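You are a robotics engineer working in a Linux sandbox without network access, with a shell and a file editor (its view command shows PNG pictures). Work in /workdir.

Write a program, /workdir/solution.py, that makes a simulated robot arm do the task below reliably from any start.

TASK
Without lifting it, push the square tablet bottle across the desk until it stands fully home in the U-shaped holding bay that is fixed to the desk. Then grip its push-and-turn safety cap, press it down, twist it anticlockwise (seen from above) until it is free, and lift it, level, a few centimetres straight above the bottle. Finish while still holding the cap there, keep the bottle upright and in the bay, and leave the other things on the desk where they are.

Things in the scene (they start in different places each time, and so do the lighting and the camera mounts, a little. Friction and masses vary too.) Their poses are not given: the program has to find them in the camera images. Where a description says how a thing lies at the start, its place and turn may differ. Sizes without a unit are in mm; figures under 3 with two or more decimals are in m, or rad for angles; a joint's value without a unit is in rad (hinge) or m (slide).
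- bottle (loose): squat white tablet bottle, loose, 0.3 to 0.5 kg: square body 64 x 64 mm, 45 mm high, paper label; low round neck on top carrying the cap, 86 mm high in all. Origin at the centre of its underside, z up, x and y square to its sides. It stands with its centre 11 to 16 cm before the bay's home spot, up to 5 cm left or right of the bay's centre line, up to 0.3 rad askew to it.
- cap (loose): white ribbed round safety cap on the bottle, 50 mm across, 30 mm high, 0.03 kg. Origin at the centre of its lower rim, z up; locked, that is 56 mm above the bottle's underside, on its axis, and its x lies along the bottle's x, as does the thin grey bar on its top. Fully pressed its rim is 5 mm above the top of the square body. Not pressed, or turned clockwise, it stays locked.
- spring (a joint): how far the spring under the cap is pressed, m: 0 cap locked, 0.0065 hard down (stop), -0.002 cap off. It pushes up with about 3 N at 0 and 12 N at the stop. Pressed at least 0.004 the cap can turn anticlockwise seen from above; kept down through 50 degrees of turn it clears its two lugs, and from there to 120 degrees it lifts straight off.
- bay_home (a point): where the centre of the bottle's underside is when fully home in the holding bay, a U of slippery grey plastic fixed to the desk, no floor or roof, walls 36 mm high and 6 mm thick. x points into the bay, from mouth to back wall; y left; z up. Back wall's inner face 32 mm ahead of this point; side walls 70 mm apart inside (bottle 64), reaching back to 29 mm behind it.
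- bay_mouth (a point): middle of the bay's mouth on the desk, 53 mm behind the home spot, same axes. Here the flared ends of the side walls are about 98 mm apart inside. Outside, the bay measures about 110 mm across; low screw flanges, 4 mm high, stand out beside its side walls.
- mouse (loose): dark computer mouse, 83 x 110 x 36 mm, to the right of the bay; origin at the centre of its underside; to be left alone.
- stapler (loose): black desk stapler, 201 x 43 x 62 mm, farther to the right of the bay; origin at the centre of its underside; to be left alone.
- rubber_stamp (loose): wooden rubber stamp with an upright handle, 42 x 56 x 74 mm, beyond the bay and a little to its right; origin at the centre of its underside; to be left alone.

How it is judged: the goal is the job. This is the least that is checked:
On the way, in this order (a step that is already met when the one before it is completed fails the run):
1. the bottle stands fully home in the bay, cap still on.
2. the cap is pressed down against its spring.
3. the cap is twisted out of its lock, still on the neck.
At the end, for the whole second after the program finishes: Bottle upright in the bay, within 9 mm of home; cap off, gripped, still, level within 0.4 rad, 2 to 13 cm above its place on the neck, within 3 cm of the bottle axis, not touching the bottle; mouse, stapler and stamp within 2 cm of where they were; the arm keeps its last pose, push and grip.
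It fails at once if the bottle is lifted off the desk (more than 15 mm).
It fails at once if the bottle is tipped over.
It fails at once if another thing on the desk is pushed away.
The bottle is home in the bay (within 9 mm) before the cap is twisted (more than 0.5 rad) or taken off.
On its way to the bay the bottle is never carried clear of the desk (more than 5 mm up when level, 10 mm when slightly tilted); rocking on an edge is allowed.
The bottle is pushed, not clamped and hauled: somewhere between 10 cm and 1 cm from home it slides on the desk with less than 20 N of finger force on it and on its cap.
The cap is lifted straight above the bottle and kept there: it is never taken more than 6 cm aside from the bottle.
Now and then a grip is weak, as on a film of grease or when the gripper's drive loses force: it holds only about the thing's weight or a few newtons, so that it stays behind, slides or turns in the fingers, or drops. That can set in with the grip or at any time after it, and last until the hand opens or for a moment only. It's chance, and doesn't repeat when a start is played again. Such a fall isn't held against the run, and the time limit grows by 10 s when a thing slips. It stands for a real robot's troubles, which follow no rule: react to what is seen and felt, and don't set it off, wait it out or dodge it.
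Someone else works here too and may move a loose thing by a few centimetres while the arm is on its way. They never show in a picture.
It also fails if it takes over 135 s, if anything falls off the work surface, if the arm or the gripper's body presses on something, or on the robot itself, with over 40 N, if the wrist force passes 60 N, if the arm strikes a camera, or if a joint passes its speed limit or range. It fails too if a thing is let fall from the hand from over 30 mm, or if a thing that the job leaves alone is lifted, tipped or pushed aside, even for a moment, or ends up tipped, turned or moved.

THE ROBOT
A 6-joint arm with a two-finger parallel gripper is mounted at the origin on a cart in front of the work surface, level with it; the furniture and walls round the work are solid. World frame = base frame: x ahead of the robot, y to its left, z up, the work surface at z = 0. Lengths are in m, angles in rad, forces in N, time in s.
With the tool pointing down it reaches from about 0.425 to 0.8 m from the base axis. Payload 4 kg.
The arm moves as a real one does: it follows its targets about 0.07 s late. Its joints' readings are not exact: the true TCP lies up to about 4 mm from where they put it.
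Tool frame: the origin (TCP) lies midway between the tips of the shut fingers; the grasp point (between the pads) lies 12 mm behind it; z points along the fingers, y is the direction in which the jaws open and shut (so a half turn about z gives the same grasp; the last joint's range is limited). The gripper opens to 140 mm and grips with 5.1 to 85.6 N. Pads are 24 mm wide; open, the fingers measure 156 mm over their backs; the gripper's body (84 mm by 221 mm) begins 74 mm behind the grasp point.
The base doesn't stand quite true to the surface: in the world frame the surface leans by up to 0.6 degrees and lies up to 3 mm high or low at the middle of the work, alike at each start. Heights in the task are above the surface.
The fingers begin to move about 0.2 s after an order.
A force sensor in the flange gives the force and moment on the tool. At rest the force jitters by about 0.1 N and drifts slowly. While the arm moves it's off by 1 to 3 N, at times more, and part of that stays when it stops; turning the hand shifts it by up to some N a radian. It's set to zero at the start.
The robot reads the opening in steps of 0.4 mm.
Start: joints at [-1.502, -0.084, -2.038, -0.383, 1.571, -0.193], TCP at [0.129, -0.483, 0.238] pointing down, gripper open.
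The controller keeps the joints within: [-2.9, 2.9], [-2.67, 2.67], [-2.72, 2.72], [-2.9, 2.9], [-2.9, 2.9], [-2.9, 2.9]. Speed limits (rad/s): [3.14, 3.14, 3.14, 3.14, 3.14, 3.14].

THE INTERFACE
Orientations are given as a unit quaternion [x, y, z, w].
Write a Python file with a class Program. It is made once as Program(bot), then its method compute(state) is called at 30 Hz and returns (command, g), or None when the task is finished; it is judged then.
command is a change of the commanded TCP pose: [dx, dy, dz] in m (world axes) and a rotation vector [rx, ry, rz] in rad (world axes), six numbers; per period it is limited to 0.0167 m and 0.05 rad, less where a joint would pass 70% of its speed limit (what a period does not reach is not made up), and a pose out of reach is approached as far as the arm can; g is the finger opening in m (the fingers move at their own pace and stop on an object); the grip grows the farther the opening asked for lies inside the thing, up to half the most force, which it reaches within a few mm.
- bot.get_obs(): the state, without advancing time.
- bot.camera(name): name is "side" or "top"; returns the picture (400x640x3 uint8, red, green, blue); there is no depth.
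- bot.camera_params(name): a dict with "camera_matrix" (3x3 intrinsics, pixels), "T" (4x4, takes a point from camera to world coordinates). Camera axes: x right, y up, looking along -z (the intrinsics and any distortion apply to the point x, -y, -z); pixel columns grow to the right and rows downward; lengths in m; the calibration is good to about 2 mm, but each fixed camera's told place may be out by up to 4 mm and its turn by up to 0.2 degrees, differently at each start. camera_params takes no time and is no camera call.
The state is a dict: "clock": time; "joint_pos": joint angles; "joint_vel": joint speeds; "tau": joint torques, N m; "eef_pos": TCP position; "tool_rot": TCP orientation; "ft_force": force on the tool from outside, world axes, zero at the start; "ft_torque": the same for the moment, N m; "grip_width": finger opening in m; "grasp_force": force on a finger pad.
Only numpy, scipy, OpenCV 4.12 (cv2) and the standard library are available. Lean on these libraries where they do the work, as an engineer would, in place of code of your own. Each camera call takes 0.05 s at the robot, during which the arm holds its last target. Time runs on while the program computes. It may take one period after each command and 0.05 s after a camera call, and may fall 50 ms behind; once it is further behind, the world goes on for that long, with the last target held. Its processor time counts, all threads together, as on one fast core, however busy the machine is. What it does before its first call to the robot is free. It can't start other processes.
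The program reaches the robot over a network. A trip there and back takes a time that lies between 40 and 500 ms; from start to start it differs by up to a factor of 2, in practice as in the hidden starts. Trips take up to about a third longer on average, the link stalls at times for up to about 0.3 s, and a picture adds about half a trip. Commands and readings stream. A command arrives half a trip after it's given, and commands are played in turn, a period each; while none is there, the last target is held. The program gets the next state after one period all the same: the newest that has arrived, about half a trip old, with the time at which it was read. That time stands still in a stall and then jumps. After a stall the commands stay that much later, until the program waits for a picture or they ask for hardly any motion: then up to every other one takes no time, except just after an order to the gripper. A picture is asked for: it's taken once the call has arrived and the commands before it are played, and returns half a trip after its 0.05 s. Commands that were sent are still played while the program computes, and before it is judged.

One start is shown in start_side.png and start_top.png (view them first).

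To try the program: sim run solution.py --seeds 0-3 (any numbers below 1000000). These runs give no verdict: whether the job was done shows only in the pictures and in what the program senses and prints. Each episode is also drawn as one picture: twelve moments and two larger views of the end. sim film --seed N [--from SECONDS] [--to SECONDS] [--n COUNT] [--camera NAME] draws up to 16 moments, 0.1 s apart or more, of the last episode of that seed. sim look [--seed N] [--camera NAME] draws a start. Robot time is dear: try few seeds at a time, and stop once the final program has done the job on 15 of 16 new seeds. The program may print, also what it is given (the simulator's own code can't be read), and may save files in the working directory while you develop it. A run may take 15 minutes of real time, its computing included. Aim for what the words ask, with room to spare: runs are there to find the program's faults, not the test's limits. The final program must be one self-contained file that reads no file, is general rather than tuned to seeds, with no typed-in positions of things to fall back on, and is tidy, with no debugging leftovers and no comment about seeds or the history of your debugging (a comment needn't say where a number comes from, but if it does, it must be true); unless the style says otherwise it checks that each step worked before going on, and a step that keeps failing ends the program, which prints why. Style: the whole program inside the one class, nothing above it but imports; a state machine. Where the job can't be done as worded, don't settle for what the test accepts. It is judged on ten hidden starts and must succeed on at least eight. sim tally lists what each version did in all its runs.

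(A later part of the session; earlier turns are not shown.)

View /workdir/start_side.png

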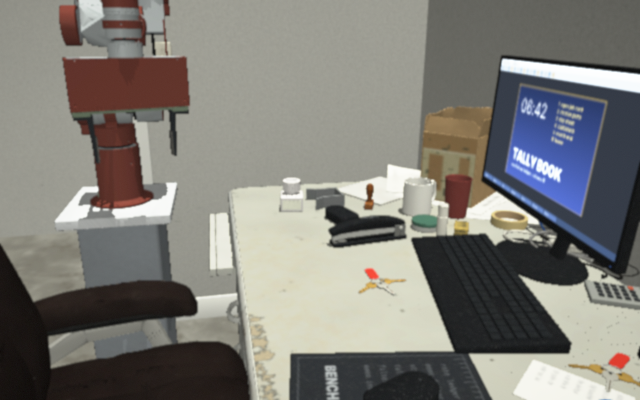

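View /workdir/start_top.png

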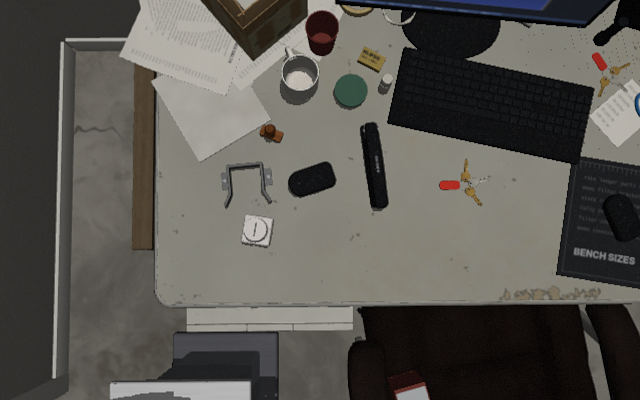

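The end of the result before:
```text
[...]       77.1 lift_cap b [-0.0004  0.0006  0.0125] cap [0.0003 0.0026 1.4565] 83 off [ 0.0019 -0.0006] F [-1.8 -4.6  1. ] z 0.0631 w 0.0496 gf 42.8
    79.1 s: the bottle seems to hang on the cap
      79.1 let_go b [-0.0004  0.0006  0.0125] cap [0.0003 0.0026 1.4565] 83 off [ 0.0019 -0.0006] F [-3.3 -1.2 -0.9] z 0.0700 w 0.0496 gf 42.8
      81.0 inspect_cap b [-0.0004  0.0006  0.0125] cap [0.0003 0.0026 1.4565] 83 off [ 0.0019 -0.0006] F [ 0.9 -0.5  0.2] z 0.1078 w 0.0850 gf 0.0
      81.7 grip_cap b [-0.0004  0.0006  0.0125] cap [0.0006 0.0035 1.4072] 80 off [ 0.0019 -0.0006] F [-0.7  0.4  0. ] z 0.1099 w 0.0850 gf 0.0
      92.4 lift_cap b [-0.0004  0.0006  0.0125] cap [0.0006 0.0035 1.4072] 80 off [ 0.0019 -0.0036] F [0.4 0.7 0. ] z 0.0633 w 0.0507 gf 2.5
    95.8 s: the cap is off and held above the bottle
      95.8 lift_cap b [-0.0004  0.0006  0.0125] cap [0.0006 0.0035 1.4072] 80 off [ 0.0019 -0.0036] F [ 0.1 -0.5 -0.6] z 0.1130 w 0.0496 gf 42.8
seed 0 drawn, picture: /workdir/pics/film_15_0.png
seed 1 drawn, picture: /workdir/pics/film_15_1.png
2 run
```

```bash
cd /workdir; python3 plot.py 1190; cp m.png m2.png; python3 plot.py 1189 36 98
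```

View /workdir/m2.png

View /workdir/m.png

View /workdir/pics/film_15_0.png

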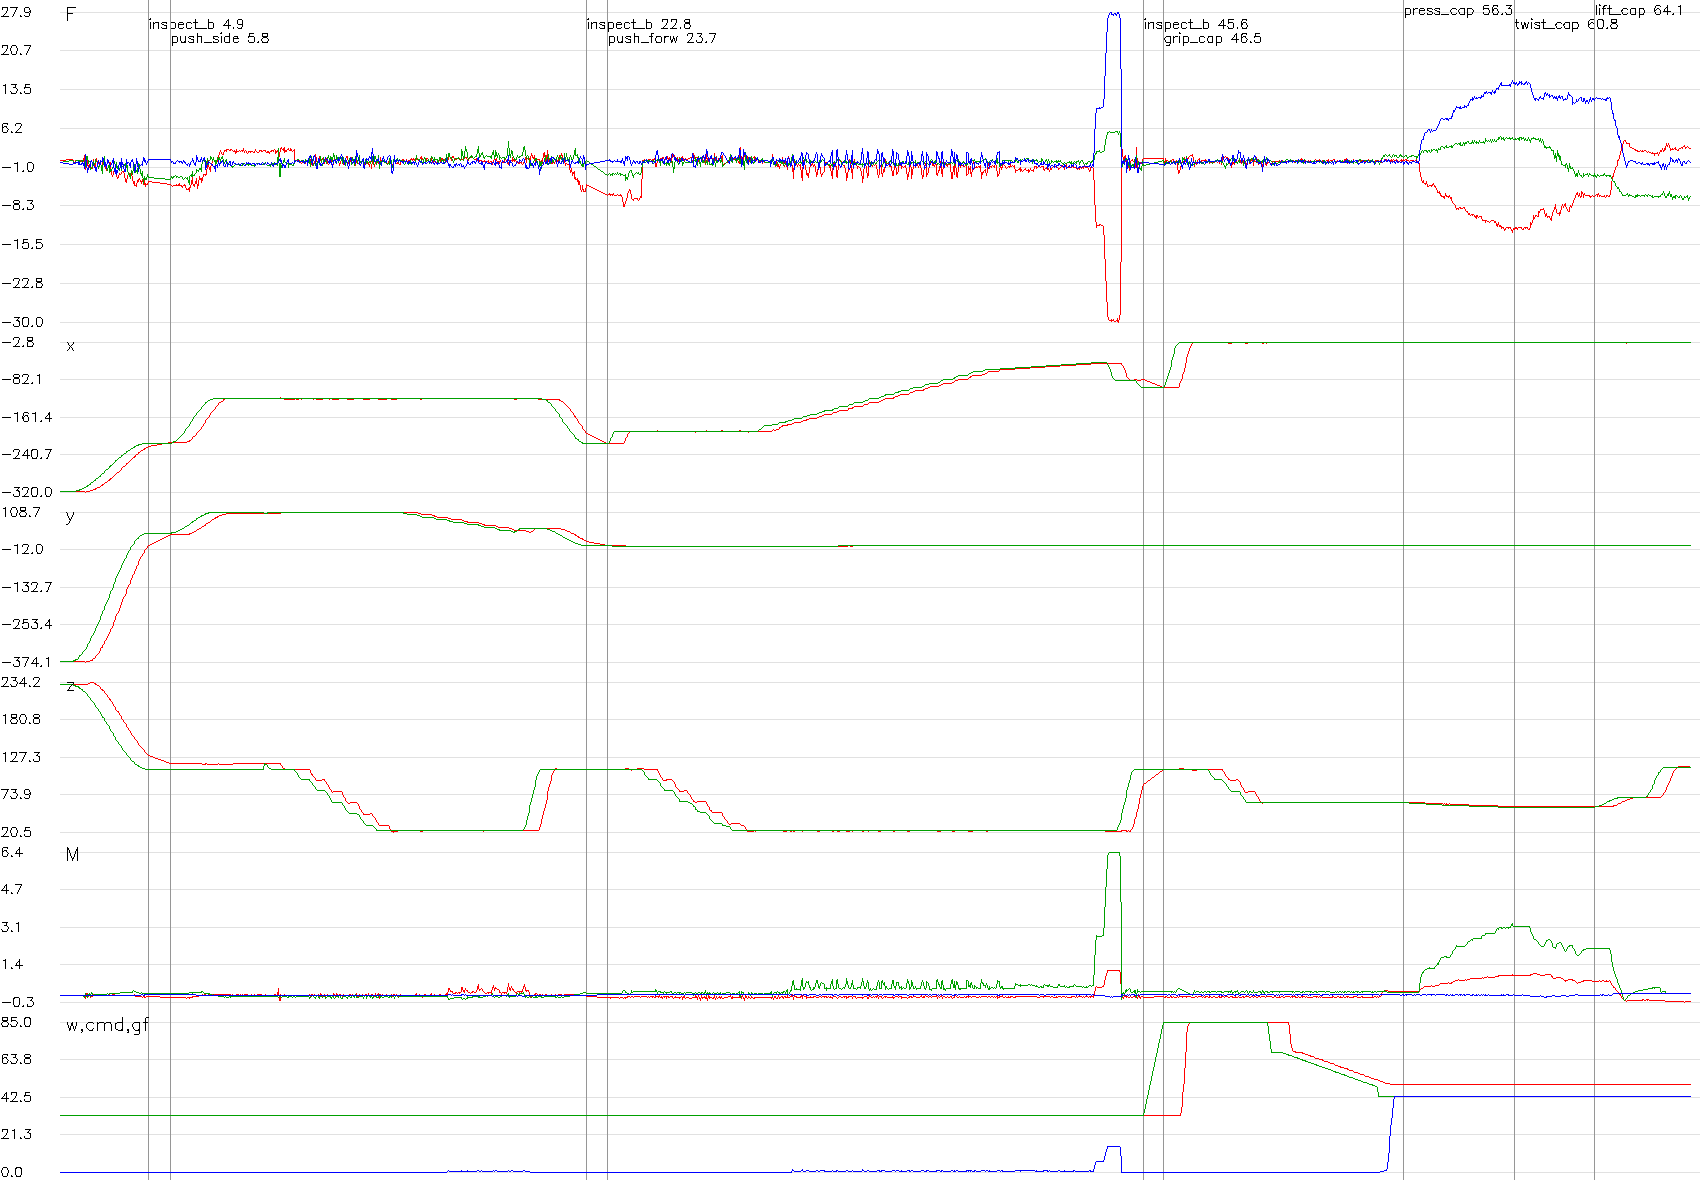

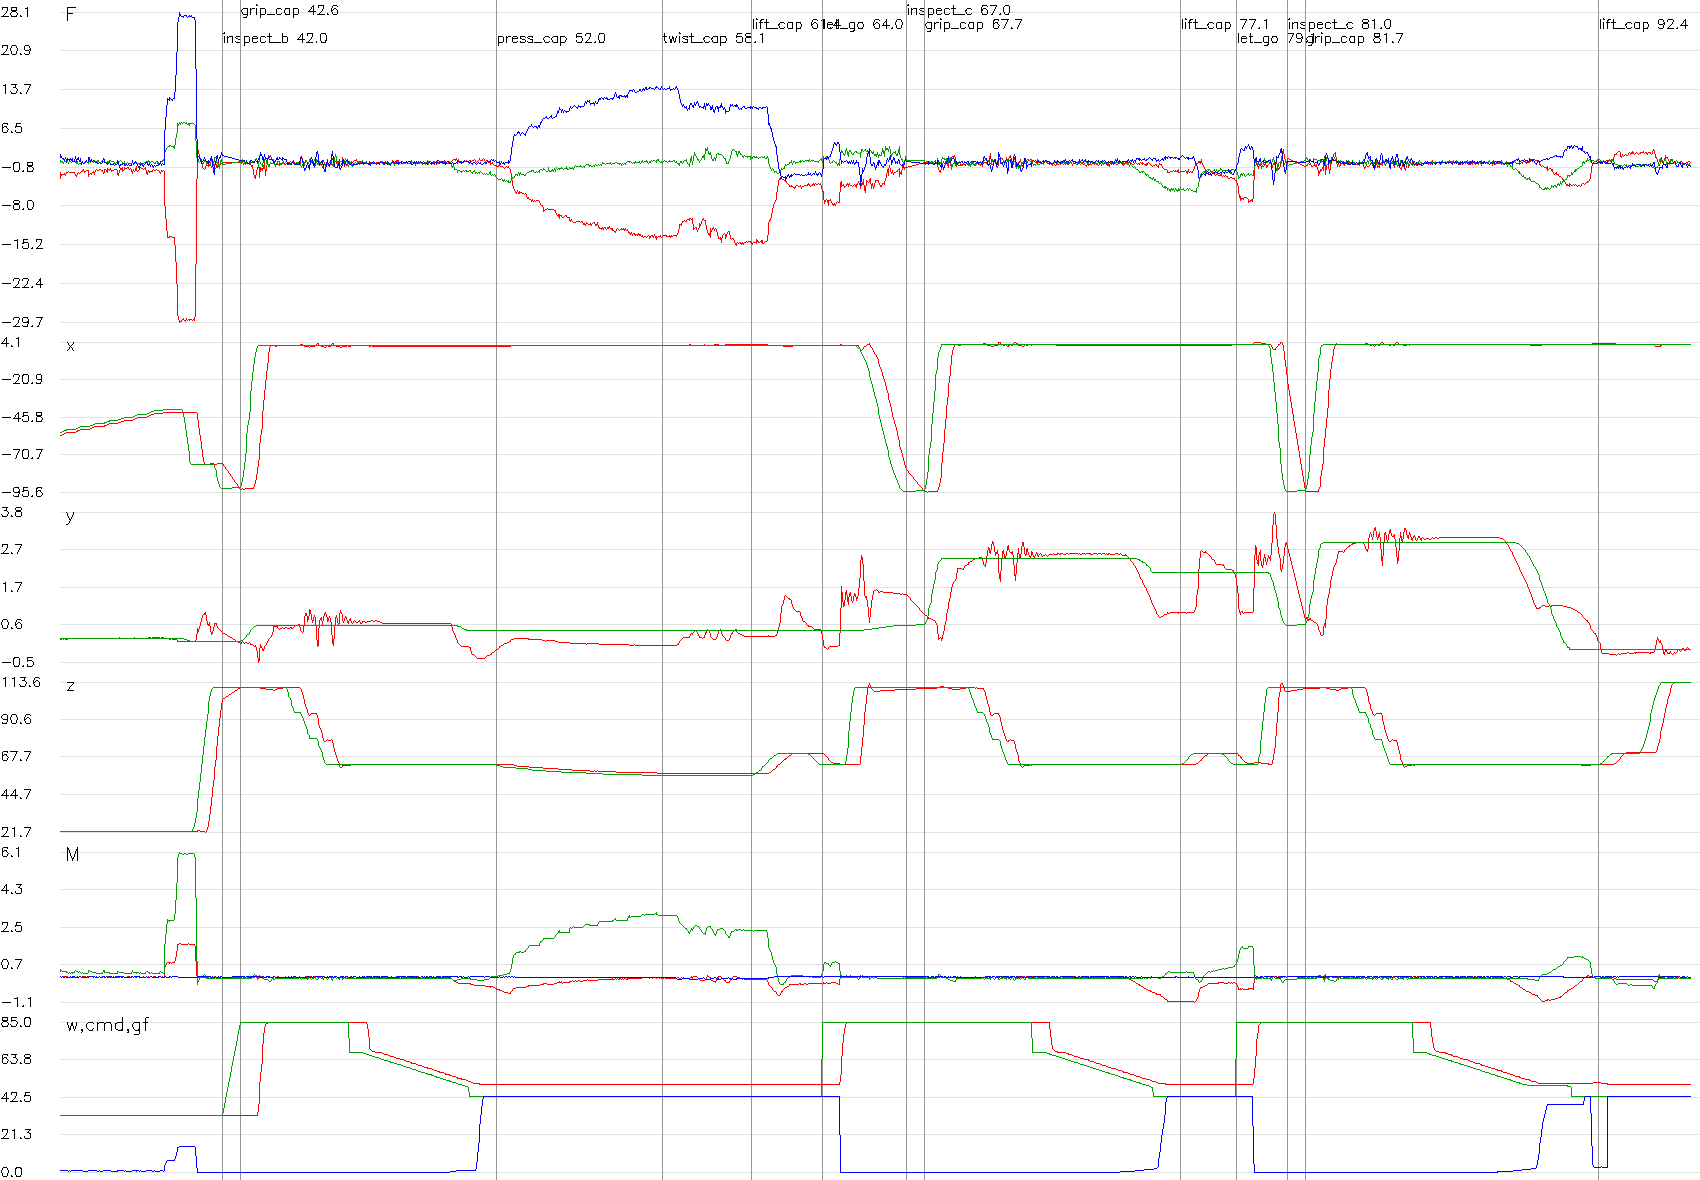

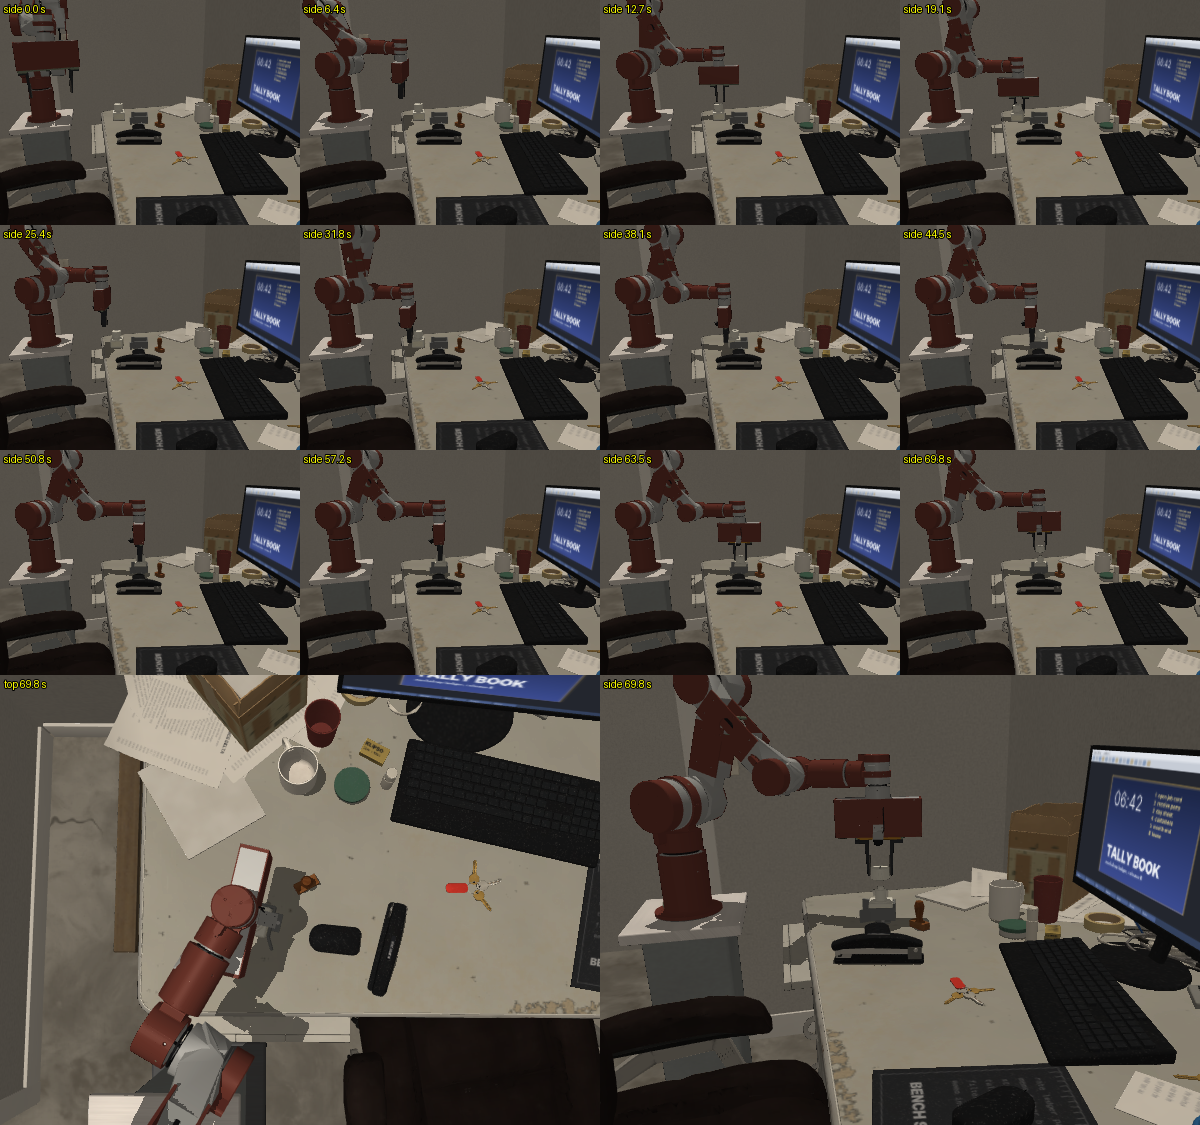

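```bash
cd /workdir; python3 -c "
import pickle,numpy as np
np.set_printoptions(precision=4,suppress=True,linewidth=200)
for i in(1190,1189):
  log,p=pickle.load(open('logs/%d.pk'%i,'rb'))
  for l in log[:44:4]: print(l[0],'%.2f'%l[1]['clock'],l[1]['eef_pos'],l[2],l[1]['ft_force'].round(1))
  last=None
  for k,l in enumerate(log):
    if l[0]!=last or k==len(log)-1: print(l[0],'%.2f yaw %.2f'%(l[1]['clock'],l[3]),l[1]['ft_force'].round(1),l[1]['ft_torque'].round(2)); last=l[0]
"
```

```text
survey 1.27 [ 0.1286 -0.4779  0.2303] [ 0.1287 -0.4778  0.2303] [ 0.1 -0.2 -0.2]
survey 1.86 [ 0.1286 -0.4779  0.2303] [ 0.1302 -0.4748  0.2293] [-0.2 -0.4 -0.4]
survey 2.02 [ 0.1286 -0.4779  0.2304] [ 0.1336 -0.4682  0.2272] [-0.   0.1 -0.1]
survey 2.15 [ 0.1286 -0.4779  0.2304] [ 0.1387 -0.4582  0.2241] [ 0.   0.1 -0.6]
survey 2.27 [ 0.1286 -0.4784  0.2306] [ 0.1453 -0.4452  0.2199] [ 1.1 -0.3 -1.2]
survey 2.40 [ 0.1294 -0.4768  0.2306] [ 0.1532 -0.4295  0.215 ] [-0.5  1.1 -2. ]
survey 2.54 [ 0.1315 -0.476   0.2341] [ 0.1623 -0.4116  0.2093] [-1.  -1.2  0. ]
survey 2.68 [ 0.136  -0.4676  0.2324] [ 0.1724 -0.3918  0.203 ] [-0.8 -0.3 -1.1]
survey 2.82 [ 0.1422 -0.4564  0.2296] [ 0.1833 -0.3704  0.1963] [-0.4 -0.2 -0.5]
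survey 2.95 [ 0.1496 -0.442   0.2253] [ 0.1948 -0.3477  0.1891] [-0.4 -0.   0.2]
survey 3.08 [ 0.1581 -0.4252  0.2201] [ 0.2068 -0.3242  0.1816] [-0.4  1.   0.2]
survey 1.27 yaw -1.31 [ 0.1 -0.2 -0.2] [ 0.    0.01 -0.01]
inspect_bottle 4.88 yaw -0.23 [-4.3 -2.   0.3] [-0.03  0.12  0.03]
push_sideways 5.79 yaw -0.23 [-4.9 -2.2  0.3] [-0.08  0.11  0.03]
inspect_bottle 22.83 yaw -0.23 [-2.4  0.4 -0.8] [0.   0.11 0.02]
push_forward 23.69 yaw -0.23 [-5.1 -1.9 -0. ] [-0.08  0.1   0.03]
inspect_bottle 45.62 yaw -0.23 [-4.6 -2.2 -0.3] [-0.04  0.19  0.03]
grip_cap 46.47 yaw -0.23 [-4.3 -1.5 -0.7] [-0.01  0.17  0.03]
press_cap 56.27 yaw -0.23 [-4.5 -0.9 -0.7] [0.21 0.1  0.03]
twist_cap 60.83 yaw -0.23 [-16.5   5.2  14.2] [1.59 2.79 0.02]
lift_cap 64.10 yaw 1.34 [-12.   -2.4  10.9] [1.1  1.88 0.02]
lift_cap 68.02 yaw 1.34 [-4.2 -8.5 -0.8] [-0.24  0.17  0.09]
survey 1.19 [ 0.1286 -0.478   0.2304] [ 0.1287 -0.4778  0.2303] [-0.4  0.2 -0.4]
survey 1.62 [ 0.1286 -0.4779  0.2303] [ 0.1306 -0.4746  0.2291] [-0.2  0.2  0.1]
survey 1.77 [ 0.1286 -0.4779  0.2303] [ 0.1347 -0.4673  0.2263] [ 0.1  0.3 -0.1]
survey 1.90 [ 0.1286 -0.478   0.2304] [ 0.1409 -0.4566  0.2222] [ 0.3  0.3 -0.3]
survey 2.02 [ 0.1296 -0.4773  0.2305] [ 0.1488 -0.4427  0.217 ] [ 1.4  0.3 -0.8]
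survey 2.16 [ 0.132  -0.475   0.2327] [ 0.1583 -0.4262  0.2107] [ 0.4  0.  -0.2]
survey 2.29 [ 0.1373 -0.467   0.2311] [ 0.169  -0.4075  0.2036] [1.1 1.3 0.4]
survey 2.42 [ 0.1435 -0.4569  0.2281] [ 0.1807 -0.387   0.1958] [-0.1 -0.9  0.2]
survey 2.56 [ 0.152  -0.4422  0.2227] [ 0.1932 -0.3652  0.1876] [ 0.2  1.3 -1.1]
survey 2.69 [ 0.162  -0.4249  0.2163] [ 0.2062 -0.3425  0.179 ] [ 0.3 -0.   0.6]
survey 2.83 [ 0.173  -0.4056  0.2091] [ 0.2195 -0.3194  0.1702] [0.4 0.4 0.6]
survey 1.19 yaw -1.31 [-0.4  0.2 -0.4] [ 0.  0. -0.]
inspect_bottle 4.22 yaw -0.03 [ 1.6  3.1 -0.9] [ 0.07 -0.03  0.07]
push_sideways 4.92 yaw -0.03 [ 1.2  3.9 -0.2] [ 0.03 -0.02  0.06]
inspect_bottle 20.80 yaw -0.03 [ 0.7  3.8 -0.7] [ 0.05 -0.03  0.07]
push_forward 21.50 yaw -0.03 [ 1.1  3.9 -0.1] [-0.   -0.09  0.07]
inspect_bottle 41.97 yaw -0.03 [1.2 3.7 0.9] [0.06 0.01 0.06]
grip_cap 42.62 yaw -0.03 [ 1.3  4.2 -0.2] [ 0.04 -0.    0.07]
press_cap 52.01 yaw -0.03 [0.5 1.1 0.3] [-0.5   0.11  0.06]
twist_cap 58.10 yaw -0.03 [-12.5   4.2  14. ] [0.09 3.04 0.05]
lift_cap 61.38 yaw 1.54 [-13.7   5.4  10.3] [ 0.    2.31 -0.01]
let_go 63.98 yaw 1.54 [-4.2  4.1 -1.8] [-0.31  0.25  0.07]
inspect_cap 67.03 yaw -0.03 [0.3 4.3 0.3] [0.06 0.   0.07]
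grip_cap 67.70 yaw -0.03 [1.1 4.3 0. ] [ 0.06 -0.01  0.07]
lift_cap 77.11 yaw -0.03 [-0.4 -0.7  0.9] [-1.11  0.33  0.06]
let_go 79.13 yaw -0.03 [-1.9  2.7 -1. ] [-0.24  0.75  0.05]
inspect_cap 81.01 yaw -0.03 [2.3 3.4 0.1] [ 0.07 -0.07  0.07]
grip_cap 81.67 yaw -0.03 [ 0.7  4.3 -0.1] [ 0.05 -0.    0.07]
lift_cap 92.43 yaw -0.03 [1.3 4.6 0. ] [0.09 0.   0.07]
lift_cap 95.78 yaw -0.03 [ 0.9  3.5 -0.7] [0.06 0.   0.06]
```

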